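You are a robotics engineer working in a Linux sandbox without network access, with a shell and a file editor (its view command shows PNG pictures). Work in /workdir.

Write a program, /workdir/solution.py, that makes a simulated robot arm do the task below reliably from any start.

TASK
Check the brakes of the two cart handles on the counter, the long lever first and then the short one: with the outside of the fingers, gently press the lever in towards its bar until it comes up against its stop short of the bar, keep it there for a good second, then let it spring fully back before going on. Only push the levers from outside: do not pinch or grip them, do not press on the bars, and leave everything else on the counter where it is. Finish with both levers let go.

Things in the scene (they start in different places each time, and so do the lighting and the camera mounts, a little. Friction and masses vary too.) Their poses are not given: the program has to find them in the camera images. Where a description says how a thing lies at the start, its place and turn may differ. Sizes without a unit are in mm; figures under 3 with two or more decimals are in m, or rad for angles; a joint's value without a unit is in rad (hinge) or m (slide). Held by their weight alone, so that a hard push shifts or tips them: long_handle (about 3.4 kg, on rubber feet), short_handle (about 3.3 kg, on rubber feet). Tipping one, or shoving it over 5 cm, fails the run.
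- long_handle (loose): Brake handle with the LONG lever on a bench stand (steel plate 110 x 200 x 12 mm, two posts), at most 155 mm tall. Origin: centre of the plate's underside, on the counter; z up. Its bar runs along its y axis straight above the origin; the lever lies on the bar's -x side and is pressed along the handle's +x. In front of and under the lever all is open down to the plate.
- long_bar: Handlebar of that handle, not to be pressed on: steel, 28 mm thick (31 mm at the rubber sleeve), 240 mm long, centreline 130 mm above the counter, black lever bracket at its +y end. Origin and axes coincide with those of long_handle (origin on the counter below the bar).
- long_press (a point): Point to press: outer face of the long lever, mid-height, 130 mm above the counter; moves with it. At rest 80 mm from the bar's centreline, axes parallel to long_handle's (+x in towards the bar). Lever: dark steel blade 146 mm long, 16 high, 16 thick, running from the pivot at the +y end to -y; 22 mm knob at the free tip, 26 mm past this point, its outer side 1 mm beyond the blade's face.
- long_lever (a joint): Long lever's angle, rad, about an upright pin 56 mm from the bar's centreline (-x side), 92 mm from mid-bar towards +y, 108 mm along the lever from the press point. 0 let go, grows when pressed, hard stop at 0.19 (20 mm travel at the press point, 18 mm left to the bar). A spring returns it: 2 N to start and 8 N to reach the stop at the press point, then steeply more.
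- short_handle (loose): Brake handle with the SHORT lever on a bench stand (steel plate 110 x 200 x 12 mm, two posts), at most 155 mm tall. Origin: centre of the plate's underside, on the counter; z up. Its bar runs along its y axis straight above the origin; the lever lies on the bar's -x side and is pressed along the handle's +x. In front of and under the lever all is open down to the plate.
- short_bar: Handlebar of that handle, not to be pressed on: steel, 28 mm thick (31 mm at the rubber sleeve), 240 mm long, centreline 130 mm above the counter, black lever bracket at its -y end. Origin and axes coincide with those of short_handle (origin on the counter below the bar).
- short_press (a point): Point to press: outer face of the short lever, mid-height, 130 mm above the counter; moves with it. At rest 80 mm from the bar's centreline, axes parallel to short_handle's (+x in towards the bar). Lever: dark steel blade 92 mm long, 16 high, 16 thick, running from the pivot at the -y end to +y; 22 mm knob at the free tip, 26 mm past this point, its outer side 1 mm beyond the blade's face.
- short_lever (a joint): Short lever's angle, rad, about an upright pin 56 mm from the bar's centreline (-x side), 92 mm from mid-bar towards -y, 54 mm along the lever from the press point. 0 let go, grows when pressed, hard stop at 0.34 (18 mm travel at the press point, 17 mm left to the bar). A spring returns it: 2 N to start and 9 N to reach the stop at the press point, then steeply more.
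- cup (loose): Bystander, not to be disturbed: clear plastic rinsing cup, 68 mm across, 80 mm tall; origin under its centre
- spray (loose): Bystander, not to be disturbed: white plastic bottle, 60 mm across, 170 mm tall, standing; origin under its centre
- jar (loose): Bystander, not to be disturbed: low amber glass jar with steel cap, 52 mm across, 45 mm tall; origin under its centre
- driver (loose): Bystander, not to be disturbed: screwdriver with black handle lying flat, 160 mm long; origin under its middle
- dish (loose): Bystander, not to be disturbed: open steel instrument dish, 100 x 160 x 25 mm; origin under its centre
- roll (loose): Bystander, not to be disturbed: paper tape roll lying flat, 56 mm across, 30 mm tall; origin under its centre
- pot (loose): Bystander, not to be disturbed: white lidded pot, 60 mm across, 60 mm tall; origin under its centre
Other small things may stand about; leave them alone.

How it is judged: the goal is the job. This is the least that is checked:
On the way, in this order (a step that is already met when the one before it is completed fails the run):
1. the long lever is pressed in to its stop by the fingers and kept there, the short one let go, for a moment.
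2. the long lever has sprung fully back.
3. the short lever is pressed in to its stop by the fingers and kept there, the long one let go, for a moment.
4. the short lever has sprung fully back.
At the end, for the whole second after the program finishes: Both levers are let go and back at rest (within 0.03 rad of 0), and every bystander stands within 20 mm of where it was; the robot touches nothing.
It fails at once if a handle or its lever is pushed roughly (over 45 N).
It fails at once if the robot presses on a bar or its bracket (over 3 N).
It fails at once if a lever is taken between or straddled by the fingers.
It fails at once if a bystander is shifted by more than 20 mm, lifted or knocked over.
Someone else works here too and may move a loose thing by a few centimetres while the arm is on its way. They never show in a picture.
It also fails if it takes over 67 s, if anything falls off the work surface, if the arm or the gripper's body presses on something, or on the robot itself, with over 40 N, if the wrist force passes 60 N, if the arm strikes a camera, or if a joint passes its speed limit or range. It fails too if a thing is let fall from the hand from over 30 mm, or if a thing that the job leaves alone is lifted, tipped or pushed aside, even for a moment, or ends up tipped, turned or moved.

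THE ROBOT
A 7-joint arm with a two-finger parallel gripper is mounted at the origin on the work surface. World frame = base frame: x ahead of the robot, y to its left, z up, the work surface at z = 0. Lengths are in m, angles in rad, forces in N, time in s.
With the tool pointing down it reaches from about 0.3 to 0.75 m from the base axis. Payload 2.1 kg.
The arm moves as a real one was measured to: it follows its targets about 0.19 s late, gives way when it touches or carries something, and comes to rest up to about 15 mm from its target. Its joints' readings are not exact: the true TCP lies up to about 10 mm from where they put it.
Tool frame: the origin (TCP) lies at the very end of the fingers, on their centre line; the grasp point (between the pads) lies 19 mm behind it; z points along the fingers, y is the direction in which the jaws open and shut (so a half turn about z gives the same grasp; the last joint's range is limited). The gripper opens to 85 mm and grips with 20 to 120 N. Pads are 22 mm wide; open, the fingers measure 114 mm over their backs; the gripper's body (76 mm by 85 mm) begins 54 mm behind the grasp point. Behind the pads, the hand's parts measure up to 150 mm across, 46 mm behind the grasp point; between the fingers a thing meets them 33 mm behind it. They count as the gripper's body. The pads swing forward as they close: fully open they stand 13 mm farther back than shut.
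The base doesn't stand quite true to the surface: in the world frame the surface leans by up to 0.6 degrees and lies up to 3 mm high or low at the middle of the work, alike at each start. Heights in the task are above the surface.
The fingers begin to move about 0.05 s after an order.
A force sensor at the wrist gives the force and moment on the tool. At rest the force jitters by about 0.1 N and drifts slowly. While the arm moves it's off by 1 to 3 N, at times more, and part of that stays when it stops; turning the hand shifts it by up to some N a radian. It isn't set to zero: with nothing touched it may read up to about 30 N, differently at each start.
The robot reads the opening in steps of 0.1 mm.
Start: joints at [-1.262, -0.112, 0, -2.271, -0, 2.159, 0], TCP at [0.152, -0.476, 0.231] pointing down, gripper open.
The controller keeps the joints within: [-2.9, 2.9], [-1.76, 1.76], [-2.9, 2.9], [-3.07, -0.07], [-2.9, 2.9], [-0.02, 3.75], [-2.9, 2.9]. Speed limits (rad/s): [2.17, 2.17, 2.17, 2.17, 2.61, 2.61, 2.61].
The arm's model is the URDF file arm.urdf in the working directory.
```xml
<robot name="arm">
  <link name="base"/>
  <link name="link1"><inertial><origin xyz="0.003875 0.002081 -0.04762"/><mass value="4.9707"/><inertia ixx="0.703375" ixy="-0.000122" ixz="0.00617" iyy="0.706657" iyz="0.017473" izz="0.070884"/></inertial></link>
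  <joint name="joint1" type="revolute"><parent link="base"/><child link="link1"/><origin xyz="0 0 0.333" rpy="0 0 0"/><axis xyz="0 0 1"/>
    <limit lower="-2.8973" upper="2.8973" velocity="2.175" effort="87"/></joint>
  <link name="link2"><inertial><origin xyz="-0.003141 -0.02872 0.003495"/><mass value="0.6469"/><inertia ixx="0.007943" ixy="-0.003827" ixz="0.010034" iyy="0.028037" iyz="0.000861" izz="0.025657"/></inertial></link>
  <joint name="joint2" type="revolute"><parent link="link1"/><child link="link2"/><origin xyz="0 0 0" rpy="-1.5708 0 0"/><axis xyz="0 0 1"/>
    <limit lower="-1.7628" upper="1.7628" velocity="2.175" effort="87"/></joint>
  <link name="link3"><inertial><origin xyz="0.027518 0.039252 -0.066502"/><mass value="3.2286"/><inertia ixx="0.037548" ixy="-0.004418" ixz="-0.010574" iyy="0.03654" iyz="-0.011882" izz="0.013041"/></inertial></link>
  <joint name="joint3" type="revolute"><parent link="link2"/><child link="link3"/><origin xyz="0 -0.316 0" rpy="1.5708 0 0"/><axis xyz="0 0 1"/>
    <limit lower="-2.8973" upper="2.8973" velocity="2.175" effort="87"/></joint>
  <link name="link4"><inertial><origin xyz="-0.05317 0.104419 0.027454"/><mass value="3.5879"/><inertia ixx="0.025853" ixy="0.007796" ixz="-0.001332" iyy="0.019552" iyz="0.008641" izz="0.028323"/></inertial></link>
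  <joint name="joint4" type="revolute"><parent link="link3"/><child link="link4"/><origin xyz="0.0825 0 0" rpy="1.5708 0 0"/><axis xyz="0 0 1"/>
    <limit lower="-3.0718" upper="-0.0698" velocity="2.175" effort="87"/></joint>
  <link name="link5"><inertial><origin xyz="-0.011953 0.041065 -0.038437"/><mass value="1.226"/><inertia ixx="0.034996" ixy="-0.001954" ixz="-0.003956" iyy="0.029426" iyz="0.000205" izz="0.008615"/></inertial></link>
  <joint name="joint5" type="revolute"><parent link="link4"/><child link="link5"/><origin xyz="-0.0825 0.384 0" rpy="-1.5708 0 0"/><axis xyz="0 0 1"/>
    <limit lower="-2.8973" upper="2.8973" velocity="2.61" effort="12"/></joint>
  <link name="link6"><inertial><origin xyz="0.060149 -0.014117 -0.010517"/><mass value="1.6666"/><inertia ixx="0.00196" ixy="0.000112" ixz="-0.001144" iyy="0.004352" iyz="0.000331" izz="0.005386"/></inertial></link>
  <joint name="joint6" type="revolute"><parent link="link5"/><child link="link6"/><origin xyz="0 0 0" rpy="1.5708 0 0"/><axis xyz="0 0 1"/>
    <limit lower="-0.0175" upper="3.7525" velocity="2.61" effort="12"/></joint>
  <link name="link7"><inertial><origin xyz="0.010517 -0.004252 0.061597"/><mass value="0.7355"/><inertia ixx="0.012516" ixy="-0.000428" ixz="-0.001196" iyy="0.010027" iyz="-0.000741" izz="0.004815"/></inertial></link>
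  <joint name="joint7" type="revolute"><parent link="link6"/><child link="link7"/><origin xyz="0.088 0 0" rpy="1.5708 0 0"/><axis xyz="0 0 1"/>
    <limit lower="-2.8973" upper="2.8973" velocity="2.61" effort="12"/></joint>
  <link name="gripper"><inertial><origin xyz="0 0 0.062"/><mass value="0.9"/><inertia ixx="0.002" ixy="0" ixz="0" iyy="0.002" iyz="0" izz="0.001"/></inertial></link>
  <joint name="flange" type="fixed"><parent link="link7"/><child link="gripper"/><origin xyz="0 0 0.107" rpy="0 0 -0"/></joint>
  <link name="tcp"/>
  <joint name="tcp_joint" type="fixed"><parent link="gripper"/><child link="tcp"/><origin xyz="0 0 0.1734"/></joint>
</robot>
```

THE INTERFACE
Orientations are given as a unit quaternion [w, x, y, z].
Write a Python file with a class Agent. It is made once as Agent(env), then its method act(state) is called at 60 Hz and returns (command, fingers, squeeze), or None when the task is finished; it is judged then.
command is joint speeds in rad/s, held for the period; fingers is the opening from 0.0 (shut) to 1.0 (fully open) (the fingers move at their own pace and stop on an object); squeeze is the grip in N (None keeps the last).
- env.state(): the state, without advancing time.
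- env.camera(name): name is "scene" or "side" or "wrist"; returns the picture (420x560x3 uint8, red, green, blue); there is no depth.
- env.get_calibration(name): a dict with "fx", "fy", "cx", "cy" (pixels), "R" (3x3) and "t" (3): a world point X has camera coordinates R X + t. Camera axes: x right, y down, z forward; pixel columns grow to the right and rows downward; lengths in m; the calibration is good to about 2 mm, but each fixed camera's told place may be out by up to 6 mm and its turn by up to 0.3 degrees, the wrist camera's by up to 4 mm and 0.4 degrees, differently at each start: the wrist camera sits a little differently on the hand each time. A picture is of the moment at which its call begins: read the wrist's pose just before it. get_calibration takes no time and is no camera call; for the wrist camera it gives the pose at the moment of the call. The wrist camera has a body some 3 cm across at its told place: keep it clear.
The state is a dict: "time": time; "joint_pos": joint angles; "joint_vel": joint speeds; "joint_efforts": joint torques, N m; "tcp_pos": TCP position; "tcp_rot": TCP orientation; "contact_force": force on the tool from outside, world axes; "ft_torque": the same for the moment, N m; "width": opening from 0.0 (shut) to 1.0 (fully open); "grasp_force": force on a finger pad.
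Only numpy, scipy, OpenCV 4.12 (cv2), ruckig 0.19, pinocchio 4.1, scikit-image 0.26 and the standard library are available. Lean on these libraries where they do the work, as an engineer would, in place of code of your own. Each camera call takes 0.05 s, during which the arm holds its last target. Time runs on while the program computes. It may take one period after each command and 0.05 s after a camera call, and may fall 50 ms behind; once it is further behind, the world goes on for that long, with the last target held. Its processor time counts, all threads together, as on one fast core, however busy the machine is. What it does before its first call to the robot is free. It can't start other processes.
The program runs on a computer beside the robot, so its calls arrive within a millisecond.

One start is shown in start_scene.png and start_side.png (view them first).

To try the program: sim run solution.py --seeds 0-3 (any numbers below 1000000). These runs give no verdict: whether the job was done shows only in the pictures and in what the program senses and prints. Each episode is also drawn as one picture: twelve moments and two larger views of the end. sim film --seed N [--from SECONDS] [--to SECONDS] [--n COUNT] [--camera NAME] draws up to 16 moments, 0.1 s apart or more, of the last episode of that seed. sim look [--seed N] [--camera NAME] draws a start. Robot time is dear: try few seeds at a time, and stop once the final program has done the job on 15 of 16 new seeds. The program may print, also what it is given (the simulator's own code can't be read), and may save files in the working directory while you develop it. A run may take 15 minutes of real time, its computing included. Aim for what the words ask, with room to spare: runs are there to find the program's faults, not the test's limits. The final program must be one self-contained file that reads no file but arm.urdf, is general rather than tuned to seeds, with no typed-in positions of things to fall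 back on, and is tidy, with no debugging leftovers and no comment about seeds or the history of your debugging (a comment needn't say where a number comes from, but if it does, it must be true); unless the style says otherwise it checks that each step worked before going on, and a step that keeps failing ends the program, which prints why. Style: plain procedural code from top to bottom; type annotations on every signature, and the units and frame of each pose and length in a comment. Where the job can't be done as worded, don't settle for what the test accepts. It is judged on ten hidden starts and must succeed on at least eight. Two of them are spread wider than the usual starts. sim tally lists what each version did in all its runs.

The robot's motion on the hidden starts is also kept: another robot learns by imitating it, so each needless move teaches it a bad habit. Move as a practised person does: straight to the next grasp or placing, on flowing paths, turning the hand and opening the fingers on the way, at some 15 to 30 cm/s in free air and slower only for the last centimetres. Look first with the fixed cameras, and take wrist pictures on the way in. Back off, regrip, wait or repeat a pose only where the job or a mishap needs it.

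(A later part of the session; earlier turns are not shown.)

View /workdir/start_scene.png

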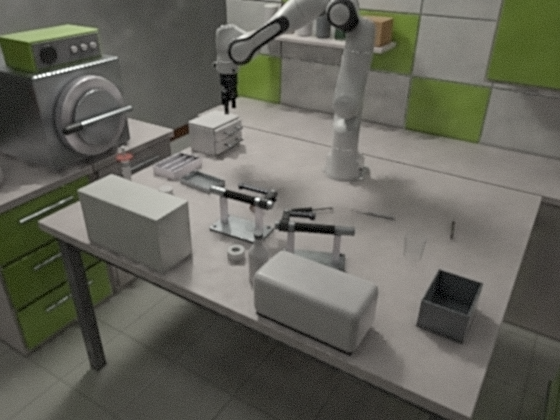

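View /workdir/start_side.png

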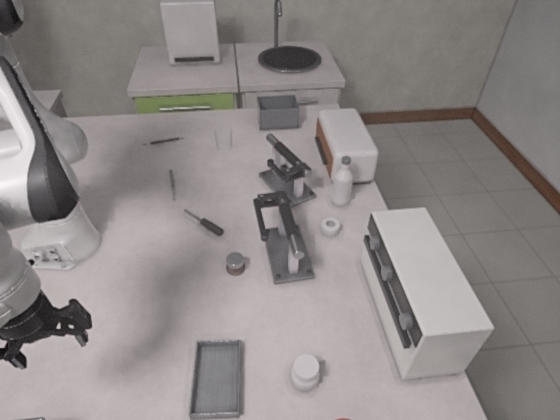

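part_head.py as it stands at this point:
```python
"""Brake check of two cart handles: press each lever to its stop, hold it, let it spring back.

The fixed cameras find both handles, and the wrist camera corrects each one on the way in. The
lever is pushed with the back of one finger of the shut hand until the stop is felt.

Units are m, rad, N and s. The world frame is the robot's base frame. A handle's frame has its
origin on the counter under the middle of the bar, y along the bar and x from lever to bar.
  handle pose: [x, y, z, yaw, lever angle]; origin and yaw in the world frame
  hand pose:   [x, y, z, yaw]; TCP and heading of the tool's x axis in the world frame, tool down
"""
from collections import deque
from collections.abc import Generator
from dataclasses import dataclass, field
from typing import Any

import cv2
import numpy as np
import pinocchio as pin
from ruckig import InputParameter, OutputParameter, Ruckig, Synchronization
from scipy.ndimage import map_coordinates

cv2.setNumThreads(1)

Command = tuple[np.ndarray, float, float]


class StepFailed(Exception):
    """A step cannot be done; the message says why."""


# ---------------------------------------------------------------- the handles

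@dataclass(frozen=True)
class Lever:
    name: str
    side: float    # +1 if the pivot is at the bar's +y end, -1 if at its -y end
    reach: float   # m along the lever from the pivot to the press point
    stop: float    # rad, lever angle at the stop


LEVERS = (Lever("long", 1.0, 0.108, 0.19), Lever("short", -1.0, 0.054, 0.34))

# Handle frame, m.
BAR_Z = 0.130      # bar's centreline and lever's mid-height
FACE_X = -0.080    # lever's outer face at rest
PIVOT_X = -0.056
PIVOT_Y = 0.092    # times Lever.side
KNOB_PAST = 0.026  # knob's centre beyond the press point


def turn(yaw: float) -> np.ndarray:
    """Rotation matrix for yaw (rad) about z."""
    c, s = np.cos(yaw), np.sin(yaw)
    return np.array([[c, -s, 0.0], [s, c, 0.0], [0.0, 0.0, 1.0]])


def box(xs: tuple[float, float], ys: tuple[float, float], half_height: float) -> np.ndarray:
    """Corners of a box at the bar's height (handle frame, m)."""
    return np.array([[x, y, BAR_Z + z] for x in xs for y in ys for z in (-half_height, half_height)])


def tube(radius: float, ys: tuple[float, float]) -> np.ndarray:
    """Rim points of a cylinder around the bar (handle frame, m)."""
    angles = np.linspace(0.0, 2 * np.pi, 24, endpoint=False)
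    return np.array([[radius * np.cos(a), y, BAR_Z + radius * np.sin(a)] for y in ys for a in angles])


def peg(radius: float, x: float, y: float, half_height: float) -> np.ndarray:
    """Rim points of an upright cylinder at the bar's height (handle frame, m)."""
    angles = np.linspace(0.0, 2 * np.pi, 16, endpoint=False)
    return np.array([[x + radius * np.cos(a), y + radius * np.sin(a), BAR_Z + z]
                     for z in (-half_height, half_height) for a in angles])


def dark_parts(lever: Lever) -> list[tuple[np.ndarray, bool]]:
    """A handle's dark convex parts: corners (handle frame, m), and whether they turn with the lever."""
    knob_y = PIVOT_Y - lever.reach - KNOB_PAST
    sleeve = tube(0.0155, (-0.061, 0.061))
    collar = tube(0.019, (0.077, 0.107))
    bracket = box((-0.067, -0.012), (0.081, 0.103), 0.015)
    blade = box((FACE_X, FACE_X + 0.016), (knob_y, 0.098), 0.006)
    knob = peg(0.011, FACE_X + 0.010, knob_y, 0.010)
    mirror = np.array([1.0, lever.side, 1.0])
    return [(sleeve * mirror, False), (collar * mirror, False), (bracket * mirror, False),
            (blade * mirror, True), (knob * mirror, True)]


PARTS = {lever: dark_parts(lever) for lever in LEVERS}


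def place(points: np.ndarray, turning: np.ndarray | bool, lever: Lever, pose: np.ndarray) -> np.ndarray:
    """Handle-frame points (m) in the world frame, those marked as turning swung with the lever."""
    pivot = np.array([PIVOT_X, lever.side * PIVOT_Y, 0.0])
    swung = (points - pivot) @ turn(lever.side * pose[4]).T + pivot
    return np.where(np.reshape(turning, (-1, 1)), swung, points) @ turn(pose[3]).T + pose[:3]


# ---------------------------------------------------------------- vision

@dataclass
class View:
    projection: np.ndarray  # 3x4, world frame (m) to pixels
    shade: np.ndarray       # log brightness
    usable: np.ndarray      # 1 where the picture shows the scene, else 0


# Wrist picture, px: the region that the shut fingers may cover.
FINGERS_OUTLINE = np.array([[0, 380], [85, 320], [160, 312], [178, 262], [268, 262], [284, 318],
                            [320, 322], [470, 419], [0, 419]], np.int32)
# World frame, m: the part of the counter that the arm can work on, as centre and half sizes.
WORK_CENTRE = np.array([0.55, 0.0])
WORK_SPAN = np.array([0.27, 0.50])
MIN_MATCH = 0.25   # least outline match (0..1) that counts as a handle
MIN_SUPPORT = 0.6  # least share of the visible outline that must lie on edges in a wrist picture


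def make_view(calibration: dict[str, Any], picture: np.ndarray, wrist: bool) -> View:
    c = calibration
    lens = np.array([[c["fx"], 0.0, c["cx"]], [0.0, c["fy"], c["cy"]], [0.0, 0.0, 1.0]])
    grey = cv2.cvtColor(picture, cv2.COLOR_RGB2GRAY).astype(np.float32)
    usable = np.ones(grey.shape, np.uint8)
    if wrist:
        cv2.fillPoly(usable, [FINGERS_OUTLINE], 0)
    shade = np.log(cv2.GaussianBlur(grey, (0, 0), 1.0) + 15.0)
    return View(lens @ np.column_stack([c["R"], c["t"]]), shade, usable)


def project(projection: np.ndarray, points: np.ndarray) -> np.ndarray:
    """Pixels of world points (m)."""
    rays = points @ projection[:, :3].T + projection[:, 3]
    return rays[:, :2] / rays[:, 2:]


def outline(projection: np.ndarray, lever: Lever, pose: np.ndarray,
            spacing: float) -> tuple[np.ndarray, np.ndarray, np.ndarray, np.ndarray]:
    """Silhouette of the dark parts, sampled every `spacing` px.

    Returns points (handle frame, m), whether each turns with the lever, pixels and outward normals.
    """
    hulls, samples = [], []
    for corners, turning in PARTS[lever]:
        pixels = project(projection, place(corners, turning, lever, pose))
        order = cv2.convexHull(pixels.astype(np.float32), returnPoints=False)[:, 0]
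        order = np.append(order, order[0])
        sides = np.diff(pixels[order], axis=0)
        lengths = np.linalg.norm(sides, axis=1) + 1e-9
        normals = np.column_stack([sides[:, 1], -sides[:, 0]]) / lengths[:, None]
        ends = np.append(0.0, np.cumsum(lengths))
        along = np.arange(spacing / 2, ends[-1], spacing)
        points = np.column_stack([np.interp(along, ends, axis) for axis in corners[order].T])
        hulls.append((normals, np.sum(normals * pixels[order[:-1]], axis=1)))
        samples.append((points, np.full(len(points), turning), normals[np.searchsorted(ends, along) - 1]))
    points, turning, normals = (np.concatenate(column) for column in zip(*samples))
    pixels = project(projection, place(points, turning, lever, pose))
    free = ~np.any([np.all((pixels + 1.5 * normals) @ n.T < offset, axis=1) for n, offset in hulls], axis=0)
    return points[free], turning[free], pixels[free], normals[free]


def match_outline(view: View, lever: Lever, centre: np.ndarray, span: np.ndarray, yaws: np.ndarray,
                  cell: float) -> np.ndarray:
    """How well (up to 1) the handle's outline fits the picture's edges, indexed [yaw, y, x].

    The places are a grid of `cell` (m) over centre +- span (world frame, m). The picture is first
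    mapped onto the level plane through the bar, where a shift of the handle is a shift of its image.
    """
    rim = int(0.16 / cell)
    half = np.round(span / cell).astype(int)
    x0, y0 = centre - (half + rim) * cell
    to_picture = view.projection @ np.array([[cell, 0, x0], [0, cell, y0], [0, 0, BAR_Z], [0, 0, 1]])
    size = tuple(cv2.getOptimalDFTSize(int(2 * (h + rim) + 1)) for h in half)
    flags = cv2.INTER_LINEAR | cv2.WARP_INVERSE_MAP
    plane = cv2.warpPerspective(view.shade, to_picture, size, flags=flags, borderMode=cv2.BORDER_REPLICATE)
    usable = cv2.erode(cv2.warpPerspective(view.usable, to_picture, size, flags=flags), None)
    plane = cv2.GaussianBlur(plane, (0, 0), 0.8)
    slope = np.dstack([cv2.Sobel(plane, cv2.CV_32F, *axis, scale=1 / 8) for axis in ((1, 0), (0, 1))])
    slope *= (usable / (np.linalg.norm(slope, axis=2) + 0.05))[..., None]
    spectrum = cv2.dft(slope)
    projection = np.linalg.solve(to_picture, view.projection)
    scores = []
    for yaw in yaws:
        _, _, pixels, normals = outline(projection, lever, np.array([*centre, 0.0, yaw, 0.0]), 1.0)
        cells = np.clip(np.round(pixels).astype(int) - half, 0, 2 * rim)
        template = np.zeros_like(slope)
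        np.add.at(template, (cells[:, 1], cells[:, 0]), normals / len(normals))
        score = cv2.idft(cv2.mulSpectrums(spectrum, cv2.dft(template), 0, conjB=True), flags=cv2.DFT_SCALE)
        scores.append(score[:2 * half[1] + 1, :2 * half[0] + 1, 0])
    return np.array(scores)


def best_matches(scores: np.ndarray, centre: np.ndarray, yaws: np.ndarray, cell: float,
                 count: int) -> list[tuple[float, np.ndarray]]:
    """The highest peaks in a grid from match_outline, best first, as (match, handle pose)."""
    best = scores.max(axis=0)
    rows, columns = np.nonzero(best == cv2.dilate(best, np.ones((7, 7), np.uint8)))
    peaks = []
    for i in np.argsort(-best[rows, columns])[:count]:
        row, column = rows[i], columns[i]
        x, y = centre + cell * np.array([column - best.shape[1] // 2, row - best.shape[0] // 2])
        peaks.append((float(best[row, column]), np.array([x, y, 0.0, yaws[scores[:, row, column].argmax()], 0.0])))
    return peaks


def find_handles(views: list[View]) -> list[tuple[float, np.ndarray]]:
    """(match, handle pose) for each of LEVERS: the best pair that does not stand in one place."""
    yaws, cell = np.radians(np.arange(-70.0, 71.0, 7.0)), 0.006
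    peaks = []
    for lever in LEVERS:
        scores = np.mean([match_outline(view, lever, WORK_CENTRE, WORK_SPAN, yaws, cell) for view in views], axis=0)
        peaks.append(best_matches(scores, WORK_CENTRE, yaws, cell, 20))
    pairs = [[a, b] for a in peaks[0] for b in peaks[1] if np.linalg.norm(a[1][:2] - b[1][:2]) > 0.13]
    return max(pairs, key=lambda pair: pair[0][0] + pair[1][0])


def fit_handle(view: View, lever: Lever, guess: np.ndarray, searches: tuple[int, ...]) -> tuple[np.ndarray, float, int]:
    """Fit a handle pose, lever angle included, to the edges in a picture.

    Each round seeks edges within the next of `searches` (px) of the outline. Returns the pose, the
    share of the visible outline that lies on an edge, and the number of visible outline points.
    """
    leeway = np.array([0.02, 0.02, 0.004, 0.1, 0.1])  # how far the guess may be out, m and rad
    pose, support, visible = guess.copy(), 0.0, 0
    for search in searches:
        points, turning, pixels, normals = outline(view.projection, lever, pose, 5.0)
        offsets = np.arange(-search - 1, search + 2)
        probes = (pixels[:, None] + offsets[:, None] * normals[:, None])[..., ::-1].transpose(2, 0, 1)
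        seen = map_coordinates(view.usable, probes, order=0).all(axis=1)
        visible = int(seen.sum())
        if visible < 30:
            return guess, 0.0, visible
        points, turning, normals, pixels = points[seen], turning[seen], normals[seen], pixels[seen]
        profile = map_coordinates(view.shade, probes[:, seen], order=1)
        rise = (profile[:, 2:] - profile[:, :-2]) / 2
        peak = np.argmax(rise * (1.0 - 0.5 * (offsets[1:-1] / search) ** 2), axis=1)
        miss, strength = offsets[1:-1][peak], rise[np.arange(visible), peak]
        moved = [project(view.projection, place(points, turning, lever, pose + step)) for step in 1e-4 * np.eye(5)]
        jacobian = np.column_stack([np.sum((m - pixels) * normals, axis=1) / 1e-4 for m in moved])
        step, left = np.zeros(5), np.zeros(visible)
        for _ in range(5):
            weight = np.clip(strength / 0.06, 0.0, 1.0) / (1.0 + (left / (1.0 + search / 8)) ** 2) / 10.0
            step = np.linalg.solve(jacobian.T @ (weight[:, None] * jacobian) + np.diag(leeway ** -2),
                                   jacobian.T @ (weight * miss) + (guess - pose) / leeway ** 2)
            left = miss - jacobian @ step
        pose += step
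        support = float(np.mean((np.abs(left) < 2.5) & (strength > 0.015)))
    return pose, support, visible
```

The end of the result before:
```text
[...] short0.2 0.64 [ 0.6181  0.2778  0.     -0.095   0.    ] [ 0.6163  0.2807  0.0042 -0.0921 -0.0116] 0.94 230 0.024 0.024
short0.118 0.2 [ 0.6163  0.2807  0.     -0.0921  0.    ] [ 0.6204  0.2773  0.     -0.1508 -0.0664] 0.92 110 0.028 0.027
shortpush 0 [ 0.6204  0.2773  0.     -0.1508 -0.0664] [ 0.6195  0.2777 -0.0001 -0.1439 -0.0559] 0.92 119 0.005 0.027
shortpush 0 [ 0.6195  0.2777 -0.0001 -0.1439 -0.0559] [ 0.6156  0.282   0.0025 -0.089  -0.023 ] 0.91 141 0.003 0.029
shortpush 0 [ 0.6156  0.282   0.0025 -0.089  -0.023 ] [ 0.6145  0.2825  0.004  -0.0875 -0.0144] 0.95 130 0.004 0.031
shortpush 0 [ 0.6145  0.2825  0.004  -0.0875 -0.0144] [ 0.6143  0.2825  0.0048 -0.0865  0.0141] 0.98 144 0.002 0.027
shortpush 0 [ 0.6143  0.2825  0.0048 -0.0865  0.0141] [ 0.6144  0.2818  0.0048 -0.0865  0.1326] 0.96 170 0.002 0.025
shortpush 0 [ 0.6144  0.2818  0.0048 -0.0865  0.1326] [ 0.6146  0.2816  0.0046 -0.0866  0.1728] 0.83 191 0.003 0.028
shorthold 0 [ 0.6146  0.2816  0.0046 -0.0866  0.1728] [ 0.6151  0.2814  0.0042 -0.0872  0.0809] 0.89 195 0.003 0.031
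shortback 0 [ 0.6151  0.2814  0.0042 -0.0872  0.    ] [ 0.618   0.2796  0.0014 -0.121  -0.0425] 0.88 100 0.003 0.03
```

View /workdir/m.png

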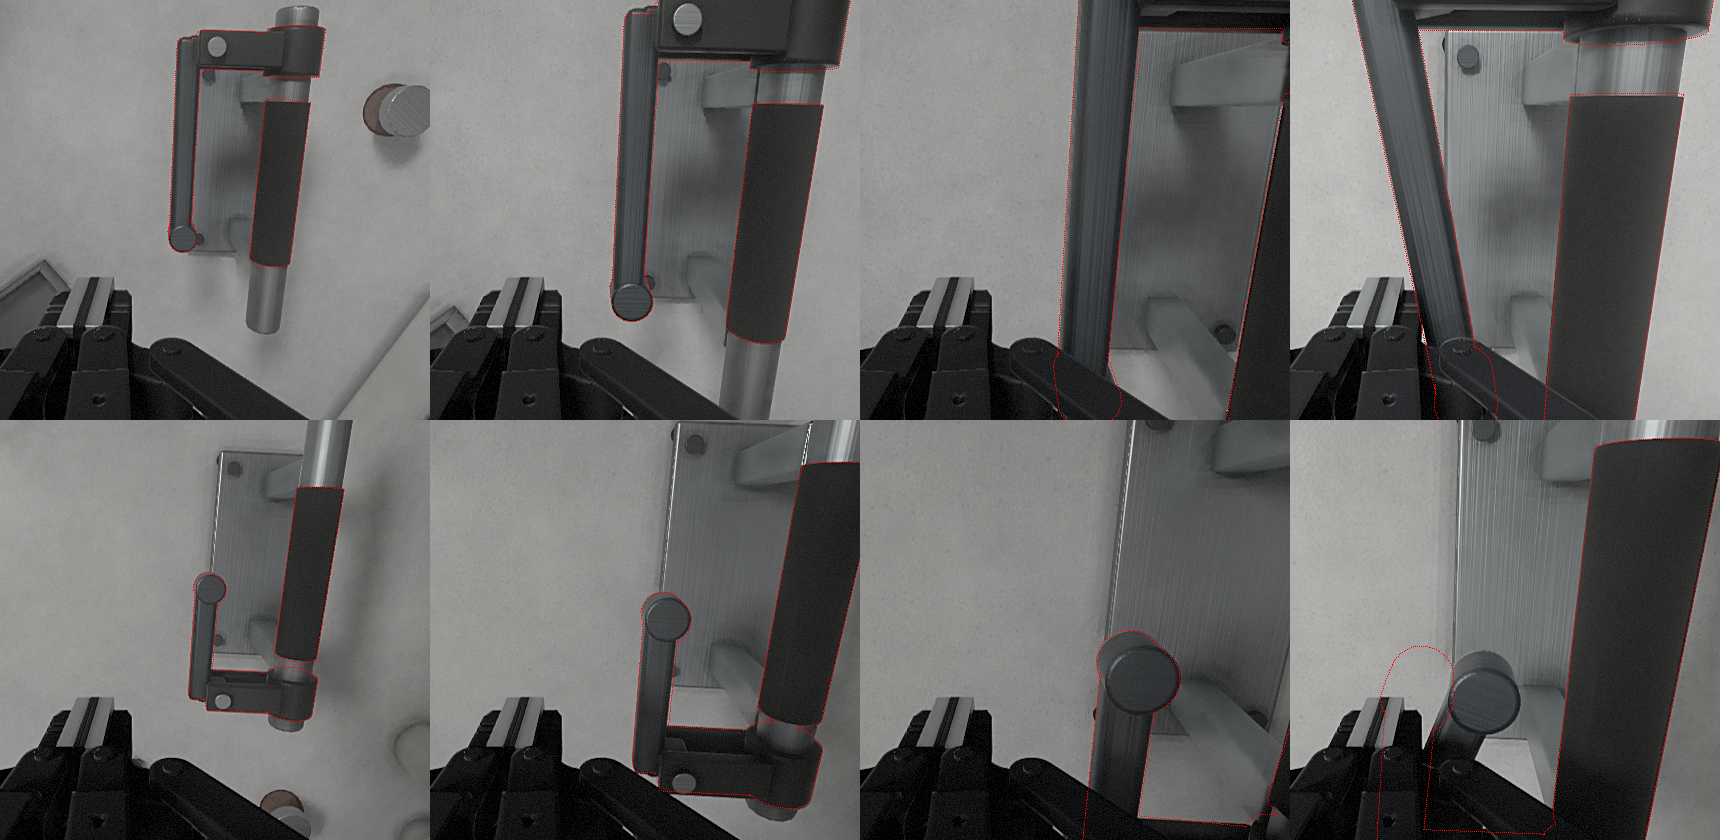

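```bash
cd /workdir; python - <<'E'
s=open('part_head.py').read()
s=s.replace("from ruckig import InputParameter, OutputParameter, Ruckig, Synchronization","from ruckig import ControlInterface, InputParameter, OutputParameter, Ruckig, Synchronization")
s=s.replace("from dataclasses import dataclass, field","from dataclasses import dataclass")
s=s.replace('''MIN_MATCH = 0.25   # least outline match (0..1) that counts as a handle
MIN_SUPPORT = 0.6  # least share of the visible outline that must lie on edges in a wrist picture
''','''MIN_MATCH = 0.33   # least outline match in the fixed cameras that counts as a handle
MIN_SUPPORT = 0.6  # least share of the visible outline that must lie on edges in a wrist picture
''')
s=s.replace('''def make_view(calibration: dict[str, Any], picture: np.ndarray, wrist: bool) -> View:
    c = calibration
''','''def take_view(env: Any, camera: str) -> View:
    """Take a picture with the named camera."""
    c = env.get_calibration(camera)
    picture = env.camera(camera)
''').replace("    if wrist:\n",'    if camera == "wrist":\n')
a=s.index('def find_handles'); b=s.index('def fit_handle')
s=s[:a]+'''def find_handles(env: Any) -> dict[Lever, np.ndarray]:
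    """Both handle poses from the fixed cameras: the best pair that does not stand in one place."""
    views = [take_view(env, camera) for camera in ("scene", "side")]
    yaws, cell = np.radians(np.arange(-70.0, 71.0, 7.0)), 0.006
    peaks = []
    for lever in LEVERS:
        scores = np.mean([match_outline(view, lever, WORK_CENTRE, WORK_SPAN, yaws, cell) for view in views], axis=0)
        peaks.append([peak for peak in best_matches(scores, WORK_CENTRE, yaws, cell) if peak[0] > MIN_MATCH])
    pairs = [(a, b) for a in peaks[0] for b in peaks[1] if np.linalg.norm(a[1][:2] - b[1][:2]) > 0.13]
    if not pairs:
        raise StepFailed("the fixed cameras do not show both handles")
    best = max(pairs, key=lambda pair: pair[0][0] + pair[1][0])
    return {lever: pose for lever, (_, pose) in zip(LEVERS, best)}


def fit_handle(view: View, lever: Lever, guess: np.ndarray, angle_leeway: float) -> tuple[np.ndarray, float, float]:
    """Fit a handle pose to the edges in a picture; the lever angle may be `angle_leeway` (rad) out.

    Returns the pose and the shares of the visible outline that lie on an edge: all of it, and the lever's.
    """
    leeway = np.array([0.02, 0.02, 0.006, 0.1, angle_leeway])  # how far the guess may be out, m and rad
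    pose = guess.copy()
    for search in (18, 9, 5, 4):  # px either side of the outline
        points, turning, pixels, normals = outline(view.projection, lever, pose, 6.0)
        offsets = np.arange(-search - 1, search + 2)
        probes = (pixels[:, None] + offsets[:, None] * normals[:, None])[..., ::-1].transpose(2, 0, 1)
        seen = map_coordinates(view.usable, probes, order=0).all(axis=1)
        if min(np.sum(seen & turning), np.sum(seen & ~turning)) < 15:
            return guess, 0.0, 0.0
        points, turning, pixels, normals = points[seen], turning[seen], pixels[seen], normals[seen]
        profile = map_coordinates(view.shade, probes[:, seen], order=1)
        rise = (profile[:, 2:] - profile[:, :-2]) / 2
        peak = np.argmax(rise * (1.0 - 0.5 * (offsets[1:-1] / search) ** 2), axis=1)
        miss, strength = offsets[1:-1][peak], rise[np.arange(len(peak)), peak]
        nudged = [project(view.projection, place(points, turning, lever, pose + nudge)) for nudge in 1e-4 * np.eye(5)]
        jacobian = np.column_stack([np.sum((n - pixels) * normals, axis=1) / 1e-4 for n in nudged])
        residual = np.zeros(len(peak))
        for _ in range(5):
            weight = 0.1 * np.clip(strength / 0.06, 0.0, 1.0) / (1.0 + (residual / (1.0 + search / 8)) ** 2)
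            step = np.linalg.solve(jacobian.T @ (weight[:, None] * jacobian) + np.diag(leeway ** -2),
                                   jacobian.T @ (weight * miss) + (guess - pose) / leeway ** 2)
            residual = miss - jacobian @ step
        pose += step
    on_edge = (np.abs(residual) < 2.5) & (strength > 0.012)
    return pose, float(on_edge.mean()), float(on_edge[turning].mean())


def sight_handle(env: Any, lever: Lever, expected: np.ndarray) -> np.ndarray | None:
    """Handle pose from a wrist picture, within some cm of the expected one; None if not seen."""
    view = take_view(env, "wrist")
    yaws, cell = expected[3] + np.radians(np.arange(-18.0, 19.0, 6.0)), 0.004
    scores = match_outline(view, lever, expected[:2], np.array([0.07, 0.07]), yaws, cell)
    _, guess = best_matches(scores, expected[:2], yaws, cell)[0]
    pose, support, _ = fit_handle(view, lever, guess, 0.002)
    return pose if support >= MIN_SUPPORT else None


def lever_at_rest(env: Any, lever: Lever, pose: np.ndarray) -> bool:
    """Whether a wrist picture shows the lever of the handle at `pose` fully back."""
    fitted, support, lever_support = fit_handle(take_view(env, "wrist"), lever, pose, 0.1)
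    return support >= MIN_SUPPORT and lever_support >= 0.4 and abs(fitted[4]) < 0.04
'''
s=s.replace('''def best_matches(scores: np.ndarray, centre: np.ndarray, yaws: np.ndarray, cell: float,
                 count: int) -> list[tuple[float, np.ndarray]]:''','''def best_matches(scores: np.ndarray, centre: np.ndarray, yaws: np.ndarray,
                 cell: float) -> list[tuple[float, np.ndarray]]:''').replace("[:count]","[:20]")
s+='''

# ---------------------------------------------------------------- the arm

PERIOD = 1 / 60          # s
SHUT, SQUEEZE = 0.0, 60.0  # finger opening, and grip in N that keeps the fingertips together
MAX_JOINT_SPEED = 1.8    # rad/s
MAX_WRIST_TURN = 2.75    # rad, furthest use of the last joint
FREE_SPEED = 0.28        # m/s
RISE_SPEED = 0.20        # m/s
TURN_SPEED = 1.0         # rad/s

MODEL = pin.buildModelFromUrdf("arm.urdf")
MODEL_DATA = MODEL.createData()
TCP_FRAME = MODEL.getFrameId("tcp")
DRIVEN = [0, 1, 3, 4, 5, 6]  # the third joint stays put, which keeps the elbow up


@dataclass
class Arm:
    env: Any
    state: dict[str, Any]   # latest readings
    force: np.ndarray       # smoothed wrist force, N, world axes, not zeroed
    joints: np.ndarray      # joint targets commanded so far, rad
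    planner: Ruckig
    plan: InputParameter    # commanded hand pose with its speed, goal and limits


def make_arm(env: Any, state: dict[str, Any]) -> Arm:
    """The arm at rest where `state` shows it."""
    joints = np.array(state["joint_pos"], float)
    pin.framesForwardKinematics(MODEL, MODEL_DATA, joints)
    tcp = MODEL_DATA.oMf[TCP_FRAME]
    plan = InputParameter(4)
    plan.current_position = [*tcp.translation, np.arctan2(tcp.rotation[1, 0], tcp.rotation[0, 0])]
    plan.max_acceleration = [0.6, 0.6, 0.7, 2.5]
    plan.max_jerk = [5.0, 5.0, 6.0, 20.0]
    return Arm(env, state, np.array(state["contact_force"], float), joints, Ruckig(4, PERIOD), plan)


def advance(arm: Arm) -> Command:
    """Move the commanded hand pose on by one period and return the command that follows it."""
    output = OutputParameter(4)
    arm.planner.reset()
    arm.planner.update(arm.plan, output)
    output.pass_to_input(arm.plan)
    hand = np.array(arm.plan.current_position)
    jacobian = pin.computeFrameJacobian(MODEL, MODEL_DATA, arm.joints, TCP_FRAME, pin.LOCAL_WORLD_ALIGNED)[:, DRIVEN]
    pin.framesForwardKinematics(MODEL, MODEL_DATA, arm.joints)
    tcp = MODEL_DATA.oMf[TCP_FRAME]
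    pointing_down = turn(hand[3]) @ np.diag([1.0, -1.0, -1.0])
    error = np.concatenate([hand[:3] - tcp.translation, pin.log3(pointing_down @ tcp.rotation.T)])
    speeds = np.zeros(7)
    speeds[DRIVEN] = np.linalg.solve(jacobian.T @ jacobian + 1e-4 * np.eye(6), jacobian.T @ error) / PERIOD
    speeds /= max(1.0, np.abs(speeds).max() / MAX_JOINT_SPEED)
    arm.joints = arm.joints + speeds * PERIOD
    return speeds, SHUT, SQUEEZE


def head_for(arm: Arm, goal: np.ndarray, speed: float = FREE_SPEED) -> Command:
    """One period towards a hand pose, at up to `speed` (m/s) over the counter; height runs on its own."""
    way = np.abs(goal[:2] - arm.plan.current_position[:2]) + 1e-6
    arm.plan.control_interface = ControlInterface.Position
    arm.plan.per_dof_synchronization = [Synchronization.Time, Synchronization.Time,
                                        Synchronization.No, Synchronization.Time]
    arm.plan.max_velocity = [*(speed * np.maximum(way / np.linalg.norm(way), 0.4)), RISE_SPEED, TURN_SPEED]
    arm.plan.target_position = list(goal)
    arm.plan.target_velocity = [0.0] * 4
    return advance(arm)


def glide(arm: Arm, velocity: np.ndarray) -> Command:
    """One period at a TCP velocity (world axes, m/s), without turning the hand."""
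    arm.plan.control_interface = ControlInterface.Velocity
    arm.plan.per_dof_synchronization = [Synchronization.No] * 4
    arm.plan.target_velocity = [*velocity, 0.0]
    return advance(arm)


# ---------------------------------------------------------------- the job

# TCP heights, world frame, m.
TRAVEL_Z = 0.25  # over everything on the way
LOOK_Z = 0.20    # lowest before the wrist camera has seen the handle
CLEAR_Z = 0.165  # just over a handle
# Where the TCP goes, handle frame, m.
PRESS_Z = BAR_Z - 0.014  # fingertips a little below the lever
FINGER_BACK = 0.011      # from the TCP to where the finger's back meets the lever
STANDOFF = 0.020         # from the finger's back to the lever before and after pressing
PAST_POINT = 0.009       # towards the lever's tip, as the finger bears with its pivot-side edge

TOUCH_FORCE = 1.5  # N
BUMP_FORCE = 6.0   # N, unexpected contact on the way down
MAX_PUSH = 14.0    # N; much more would tip the stand
HOLD_TIME = 1.4    # s
ATTEMPTS = 3


def standoff_point(lever: Lever) -> np.ndarray:
    """TCP position in front of the lever (handle frame, m)."""
    along = lever.side * (PIVOT_Y - lever.reach - PAST_POINT)
    return np.array([FACE_X - FINGER_BACK - STANDOFF, along, PRESS_Z])


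def standoff_pose(lever: Lever, pose: np.ndarray) -> np.ndarray:
    """Hand pose in front of the lever, a finger's back square to it as far as the last joint allows."""
    position = turn(pose[3]) @ standoff_point(lever) + pose[:3]
    yaw = max(pose[3] - np.pi / 2, np.arctan2(position[1], position[0]) - MAX_WRIST_TURN)
    return np.append(position, yaw)


def approach(arm: Arm, lever: Lever, pose: np.ndarray) -> Generator[Command, None, None]:
    """Swing over and down to the front of the lever, correcting `pose` in place from wrist pictures."""
    deadline = arm.state["time"] + 8.0
    next_look, seen, misses = 0.0, False, 0
    aim = np.array(arm.plan.current_position)
    free_force = arm.force
    while arm.state["time"] < deadline:
        tcp, hand = arm.state["tcp_pos"], np.array(arm.plan.current_position)
        goal = standoff_pose(lever, pose)
        if np.linalg.norm(goal[:2] - tcp[:2]) < 0.07 and tcp[2] > 0.14 and arm.state["time"] >= next_look:
            next_look = arm.state["time"] + 0.35
            sighted = sight_handle(arm.env, lever, pose)
            if sighted is not None:
                pose[:], seen = sighted, True
                goal = standoff_pose(lever, pose)
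            misses += sighted is None
            if not seen and misses > 4:
                raise StepFailed("the wrist camera does not show the handle")
        if tcp[2] > CLEAR_Z:
            free_force = arm.force
        elif np.linalg.norm(arm.force - free_force) > BUMP_FORCE:
            raise StepFailed("the fingers met something on the way down")

        # The hand sinks as it closes in, and never crosses the counter below the handles' tops.
        distance = np.linalg.norm(goal[:2] - hand[:2])
        if hand[2] > CLEAR_Z or distance < 0.012:
            aim = goal.copy()
        aim[2] = np.interp(distance, [0.010, 0.016, 0.10], [goal[2], CLEAR_Z + 0.01, TRAVEL_Z])
        if not seen:
            aim[2] = max(aim[2], LOOK_Z)
        if seen and distance < 0.010 and tcp[2] < goal[2] + 0.016:
            return
        yield head_for(arm, aim)
    raise StepFailed("the hand did not get to the lever")


def press(arm: Arm, lever: Lever, pose: np.ndarray) -> Generator[Command, None, None]:
    """Push the lever in until it stops: the force climbs while the finger no longer advances."""
    axes, start = turn(pose[3]), standoff_point(lever)
    stroke = lever.reach * np.sin(lever.stop)  # m at the press point
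    deadline = arm.state["time"] + 8.0
    free_force, touched_at = arm.force, None
    trace: deque[tuple[float, float]] = deque(maxlen=45)  # recent (depth in m, push in N)
    while arm.state["time"] < deadline:
        offset = axes.T @ (arm.state["tcp_pos"] - pose[:3]) - start  # handle frame, m
        depth = offset[0] - STANDOFF  # past the lever's face at rest, as the camera placed it
        if depth < -0.008 and arm.state["grasp_force"] < 0.2:
            free_force = free_force + 0.15 * (arm.force - free_force)
        push = float((free_force - arm.force) @ axes[:, 0])
        trace.append((depth, push))
        if push < TOUCH_FORCE:
            touched_at = None
        elif touched_at is None:
            touched_at = depth

        if touched_at is not None and depth - touched_at > 0.7 * stroke:
            if push - min(p for d, p in trace if d > depth - 0.0007) > 1.2:
                return
        if push > MAX_PUSH:
            raise StepFailed(f"the push reached {push:.0f} N before the stop was felt")
        if depth > (0.014 if touched_at is None else touched_at + stroke + 0.010):
            raise StepFailed("the finger missed the lever" if touched_at is None else "no stop was felt")

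        speed = np.interp(push, [4.0, 7.5], [0.035, 0.013])
        trim = np.clip(-2.0 * offset[1:], -0.015, 0.015) if touched_at is None else np.zeros(2)
        yield glide(arm, axes @ np.array([speed, *trim]))
    raise StepFailed("the lever did not get to its stop in time")


def hold(arm: Arm, pose: np.ndarray) -> Generator[Command, None, None]:
    """Keep the lever against its stop, checking that neither finger nor force gives way."""
    inward = turn(pose[3])[:, 0]
    tcp, force, until = arm.state["tcp_pos"], arm.force, arm.state["time"] + HOLD_TIME
    while arm.state["time"] < until:
        if abs((arm.state["tcp_pos"] - tcp) @ inward) > 0.003 or (arm.force - force) @ inward > 2.0:
            raise StepFailed("the lever did not stay at its stop")
        yield glide(arm, np.zeros(3))


def let_go(arm: Arm, lever: Lever, pose: np.ndarray) -> Generator[Command, None, np.ndarray]:
    """Ease back off the lever and start to rise; returns the hand pose it is rising to."""
    goal, inward = standoff_pose(lever, pose), turn(pose[3])[:, 0]
    goal[:3] -= 0.008 * inward  # the arm comes to rest short of its target
    deadline = arm.state["time"] + 2.0
    while (arm.state["tcp_pos"] - goal[:3]) @ inward > STANDOFF + 0.004 and arm.state["time"] < deadline:
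        yield head_for(arm, goal, 0.09)
    goal[2] = TRAVEL_Z
    yield from rise(arm, goal, CLEAR_Z)
    return goal


def rise(arm: Arm, goal: np.ndarray, height: float) -> Generator[Command, None, None]:
    """Head for a hand pose until the TCP is above `height` (world frame, m)."""
    deadline = arm.state["time"] + 3.0
    while arm.state["tcp_pos"][2] < height and arm.state["time"] < deadline:
        yield head_for(arm, goal)


def confirm_return(arm: Arm, lever: Lever, pose: np.ndarray, goal: np.ndarray) -> Generator[Command, None, None]:
    """Check on the way up to hand pose `goal` that the lever has sprung fully back."""
    for _ in range(6):
        if lever_at_rest(arm.env, lever, pose):
            return
        for _ in range(15):
            yield head_for(arm, goal)
    raise StepFailed(f"the {lever.name} lever was not seen to spring back")


def check_brake(arm: Arm, lever: Lever, pose: np.ndarray) -> Generator[Command, None, None]:
    """Press, hold and release one lever, backing off and trying again after a mishap."""
    for attempt in range(1, ATTEMPTS + 1):
        try:
            yield from approach(arm, lever, pose)
            yield from press(arm, lever, pose)
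            yield from hold(arm, pose)
        except StepFailed as mishap:
            print(f"{lever.name} lever, attempt {attempt}: {mishap}")
            yield from back_off(arm, pose)
            if attempt < ATTEMPTS:
                pose = relocate(arm.env, lever, pose)
        else:
            goal = yield from let_go(arm, lever, pose)
            yield from confirm_return(arm, lever, pose, goal)
            print(f"{lever.name} lever: pressed to its stop, held, and sprung back")
            return
    raise StepFailed(f"the {lever.name} lever could not be checked in {ATTEMPTS} attempts")


def back_off(arm: Arm, pose: np.ndarray) -> Generator[Command, None, None]:
    """After a mishap, take the load off whatever the fingers touch and come to rest well above it."""
    inward = turn(pose[3])[:, 0]
    goal = np.array(arm.plan.current_position)
    overshoot = (goal[:3] - pose[:3]) @ inward - (FACE_X - FINGER_BACK - STANDOFF)
    if arm.state["tcp_pos"][2] < CLEAR_Z and overshoot > 0.010:
        goal[:3] -= overshoot * inward
        for _ in range(60):
            yield head_for(arm, goal, 0.09)
    goal[2] = TRAVEL_Z
    yield from rise(arm, goal, TRAVEL_Z - 0.015)
    yield from come_to_rest(arm)


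def relocate(env: Any, lever: Lever, pose: np.ndarray) -> np.ndarray:
    """A fresh handle pose: from the wrist camera if it shows the handle, else from the fixed ones."""
    sighted = sight_handle(env, lever, pose)
    return find_handles(env)[lever] if sighted is None else sighted


def come_to_rest(arm: Arm) -> Generator[Command, None, None]:
    """Brake the hand smoothly to a standstill."""
    while np.abs(arm.plan.current_velocity).max() > 1e-4:
        yield glide(arm, np.zeros(3))


def run_job(arm: Arm) -> Generator[Command, None, None]:
    """The whole job, one command per period."""
    try:
        poses = find_handles(arm.env)
        for lever in LEVERS:
            yield from check_brake(arm, lever, poses[lever])
    except StepFailed as failure:
        print(f"stopped: {failure}")
    yield from come_to_rest(arm)


class Agent:
    def __init__(self, env: Any) -> None:
        self.arm = make_arm(env, env.state())
        self.job = run_job(self.arm)

    def act(self, state: dict[str, Any]) -> Command | None:
        self.arm.state = state
        self.arm.force = self.arm.force + 0.3 * (state["contact_force"] - self.arm.force)
        return next(self.job, None)
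'''
open('solution.py','w').write(s)
E
cat > devtail.py <<'E'

# ---- development logging
import pickle,time as _t
LOG={'ticks':[],'pics':[],'ev':[]}; TAG=['start']
class _Env:
    def __init__(s,e): s.e=e
    def state(s): return s.e.state()
    def get_calibration(s,n): return s.e.get_calibration(n)
    def camera(s,n):
        st=s.e.state(); c=s.e.get_calibration(n); im=s.e.camera(n); LOG['pics'].append(dict(cam=n,tag=TAG[0],st=st,cal=c,img=im)); return im
_fit=fit_handle
def fit_handle(v,l,g,a):
    r=_fit(v,l,g,a); LOG['pics'][-1].update(lever=l.name,guess=g.copy(),fit=(r[0].copy(),r[1],r[2])); return r
_fh=find_handles
def find_handles(e):
    r=_fh(e); LOG.setdefault('fixed',{l.name:p.copy() for l,p in r.items()}); return r
def _wrap(n):
    f=globals()[n]
    def g(*a):
        TAG[0]=n; LOG['ev'].append((n,a[0].state['time'],[x.copy() if isinstance(x,np.ndarray) else getattr(x,'name',x) for x in a[1:]]))
        r=yield from f(*a)
        if n=='hold': take_view(a[0].env,'wrist')
        return r
    globals()[n]=g
for _n in ('approach','press','hold','let_go','confirm_return','back_off'): _wrap(_n)
_A=Agent
class Agent(_A):
    def __init__(s,env): super().__init__(_Env(env))
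    def act(s,st):
        r=super().act(st); LOG['ticks'].append((TAG[0],st,np.array(s.arm.plan.current_position),s.arm.force))
        if r is None:
            n='data/run_%d.pkl'%(_t.time_ns()//1000%10**10); pickle.dump(LOG,open(n,'wb')); print(n)
        return r
E
cat > go.sh <<'E'
cat ${SRC:-solution.py} devtail.py > dev.py; sim run dev.py --seeds $1 > run.log; grep -v -e 'data/run' -e printed run.log
python - <<'P'
import re,os
for s,n in re.findall(r'seed (\d+): (?:(?!\nseed \d+:).)*?(data/run_\d+.pkl)',open('run.log').read(),re.S): os.rename(n,f'data/r{s}.pkl')
P
E
cat > ana.py <<'E'
import pickle,sys
from solution import *
np.set_printoptions(precision=1,suppress=True,linewidth=200)
class E:
    def __init__(s,p): s.p=p
    def get_calibration(s,n): return s.p['cal']
    def camera(s,n): return s.p['img']
LV={l.name:l for l in LEVERS}
def draw(v,img,lever,pose,col=(0,0,255),sp=3):
    for q in outline(v.projection,lever,pose,sp)[2]:
        x,y=np.round(q).astype(int)
        if 0<=x<560 and 0<=y<420: img[y:y+2,x:x+2]=col
def report(s,verbose):
    L=pickle.load(open(f'data/r{s}.pkl','rb')); T=[]
    print('seed',s,{k:(v[[0,1,3]]*1e3).round() .tolist() for k,v in L['fixed'].items()})
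    if verbose: print('  ',[(e[0],round(e[1],2)) for e in L['ev']])
    last=dict(L['fixed'])
    for p in L['pics']:
        if p['cam']!='wrist': continue
        v=take_view(E(p),'wrist')
        if p['tag']=='hold':
            g=last[name].copy(); g[4]=LV[name].stop; p['fit']=fit_handle(v,LV[name],g,0.1); p['lever']=name
        name=p['lever']; f,a,b=p['fit']
        d=turn(f[3]).T@(f[:3]-last[name][:3])*1e3
        if verbose or p['tag']!='approach' or a<.8 or np.abs(d).max()>10: print(f"   {p['st']['time']:5.2f} {name:5s} {p['tag'][:8]:8s} tcp",1e3*turn(f[3]).T@(p['st']['tcp_pos']-f[:3])-standoff_point(LV[name])*1e3,'shift',d,f"dyaw {f[3]-last[name][3]:.3f} ang {f[4]:.3f} sup {a:.2f} {b:.2f}")
        if a>=MIN_SUPPORT and p['tag']!='hold': last[name]=f
        im=p['img'][...,::-1].copy(); draw(v,im,LV[name],f,sp=6); T.append(cv2.resize(im,None,fx=.55,fy=.55,interpolation=cv2.INTER_AREA))
    ev=L['ev']
    for i,e in enumerate(ev):
        if e[0]=='press' and ev[i+1][0]=='hold':
            pose=e[2][1]; ax=turn(pose[3]); tk=[t for t in L['ticks'] if e[1]<=t[1]['time']<ev[i+2][1]]
            x=np.array([ax.T@(t[1]['tcp_pos']-pose[:3])-standoff_point(LV[e[2][0]]) for t in tk])*1e3; g=np.array([t[1]['grasp_force'] for t in tk]); F=np.array([t[3] for t in tk])@ax
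            k=np.argmax(g>0.3); F0=F[max(k-12,0):k-2].mean(0)
            print(f"   {e[2][0]}: touch at",x[k],'end',x[-1],f"travel {x[-1,0]-x[k,0]:.1f} F",F[-1]-F0,f"pad*2 {2*g.max():.1f} press {ev[i+1][1]-e[1]:.1f}s")
    return T
if __name__=='__main__':
    R=[report(s,'-v' in sys.argv) for s in sys.argv[1:] if s!='-v']
    T=sum(R,[])[:42]; T+=[T[0]*0]*(-len(T)%6)
    cv2.imwrite('m.png',np.vstack([np.hstack(T[i:i+6]) for i in range(0,len(T),6)]))
E
bash go.sh 10; python ana.py 10 -v
```

View /workdir/m.png

```text
seed 10: ran (20.01 s, 0.06 s of it while the program computed)
  peaks (forces smoothed over 0.04 s; joint_speed as a share of its limit): {'wrist_N': 13.23, 'joint_speed': 0.37}
    long lever: pressed to its stop, held, and sprung back
    short lever: pressed to its stop, held, and sprung back
seed 10 drawn, picture: /workdir/pics/film_26_10.png
1 run
seed 10 {'long': [640.0, 174.0, -367.0], 'short': [580.0, -186.0, 367.0]}
   [('approach', 0.0), ('press', 4.24), ('hold', 6.42), ('let_go', 7.83), ('confirm_return', 9.46), ('approach', 9.46), ('press', 12.62), ('hold', 15.24), ('let_go', 16.64), ('confirm_return', 18.29)]
    3.19 long  approach tcp [-35.5 -45.3 128. ] shift [  7.  -13.2   1.9] dyaw 0.016 ang -0.000 sup 0.90 0.80
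    3.54 long  approach tcp [-20.5   1.   83.7] shift [-0.6  1.   0.3] dyaw -0.005 ang -0.001 sup 0.77 0.63
    3.89 long  approach tcp [-8.  -0.6 48.2] shift [-1.1  0.8  0.3] dyaw 0.002 ang -0.001 sup 0.75 0.62
    7.83 long  hold     tcp [39.9 -0.6  2.8] shift [ 0.3 -1.5 -2.3] dyaw 0.005 ang 0.175 sup 1.00 0.99
    9.46 long  confirm_ tcp [-2.6  0.4 49.7] shift [ 0.3 -0.  -0.5] dyaw 0.002 ang -0.008 sup 0.87 0.88
   11.31 short approach tcp [ 32.7  75.4 130.6] shift [ -9.5 -13.5   0. ] dyaw 0.000 ang 0.000 sup 0.00 0.00
   11.66 short approach tcp [ 8.2 26.3 99.2] shift [ -8.2 -16.2  -1.2] dyaw -0.023 ang -0.000 sup 0.98 0.95
   12.01 short approach tcp [ 5.6 17.6 79.8] shift [-0.1  1.1  0.2] dyaw 0.003 ang -0.000 sup 0.98 0.95
   12.36 short approach tcp [ 4.6  8.3 60.5] shift [ 0.2  0.5 -0.4] dyaw 0.002 ang -0.000 sup 0.98 0.96
   16.64 short hold     tcp [36.6  3.2  1.5] shift [ 1.9  1.1 -0.6] dyaw 0.003 ang 0.332 sup 0.97 0.85
   18.29 short confirm_ tcp [-2.4 -2.7 54.1] shift [ 0.2  0.2 -0.6] dyaw 0.000 ang -0.004 sup 0.98 0.98
   long: touch at [17.8  0.7  0.4] end [40.3 -2.5  0.5] travel 22.5 F [-9.4 -2.   4.1] pad*2 10.0 press 2.2s
   short: touch at [19.8 -0.8  0.7] end [38.5  4.   0.8] travel 18.7 F [-11.1   3.4   4.1] pad*2 11.8 press 2.6s
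```

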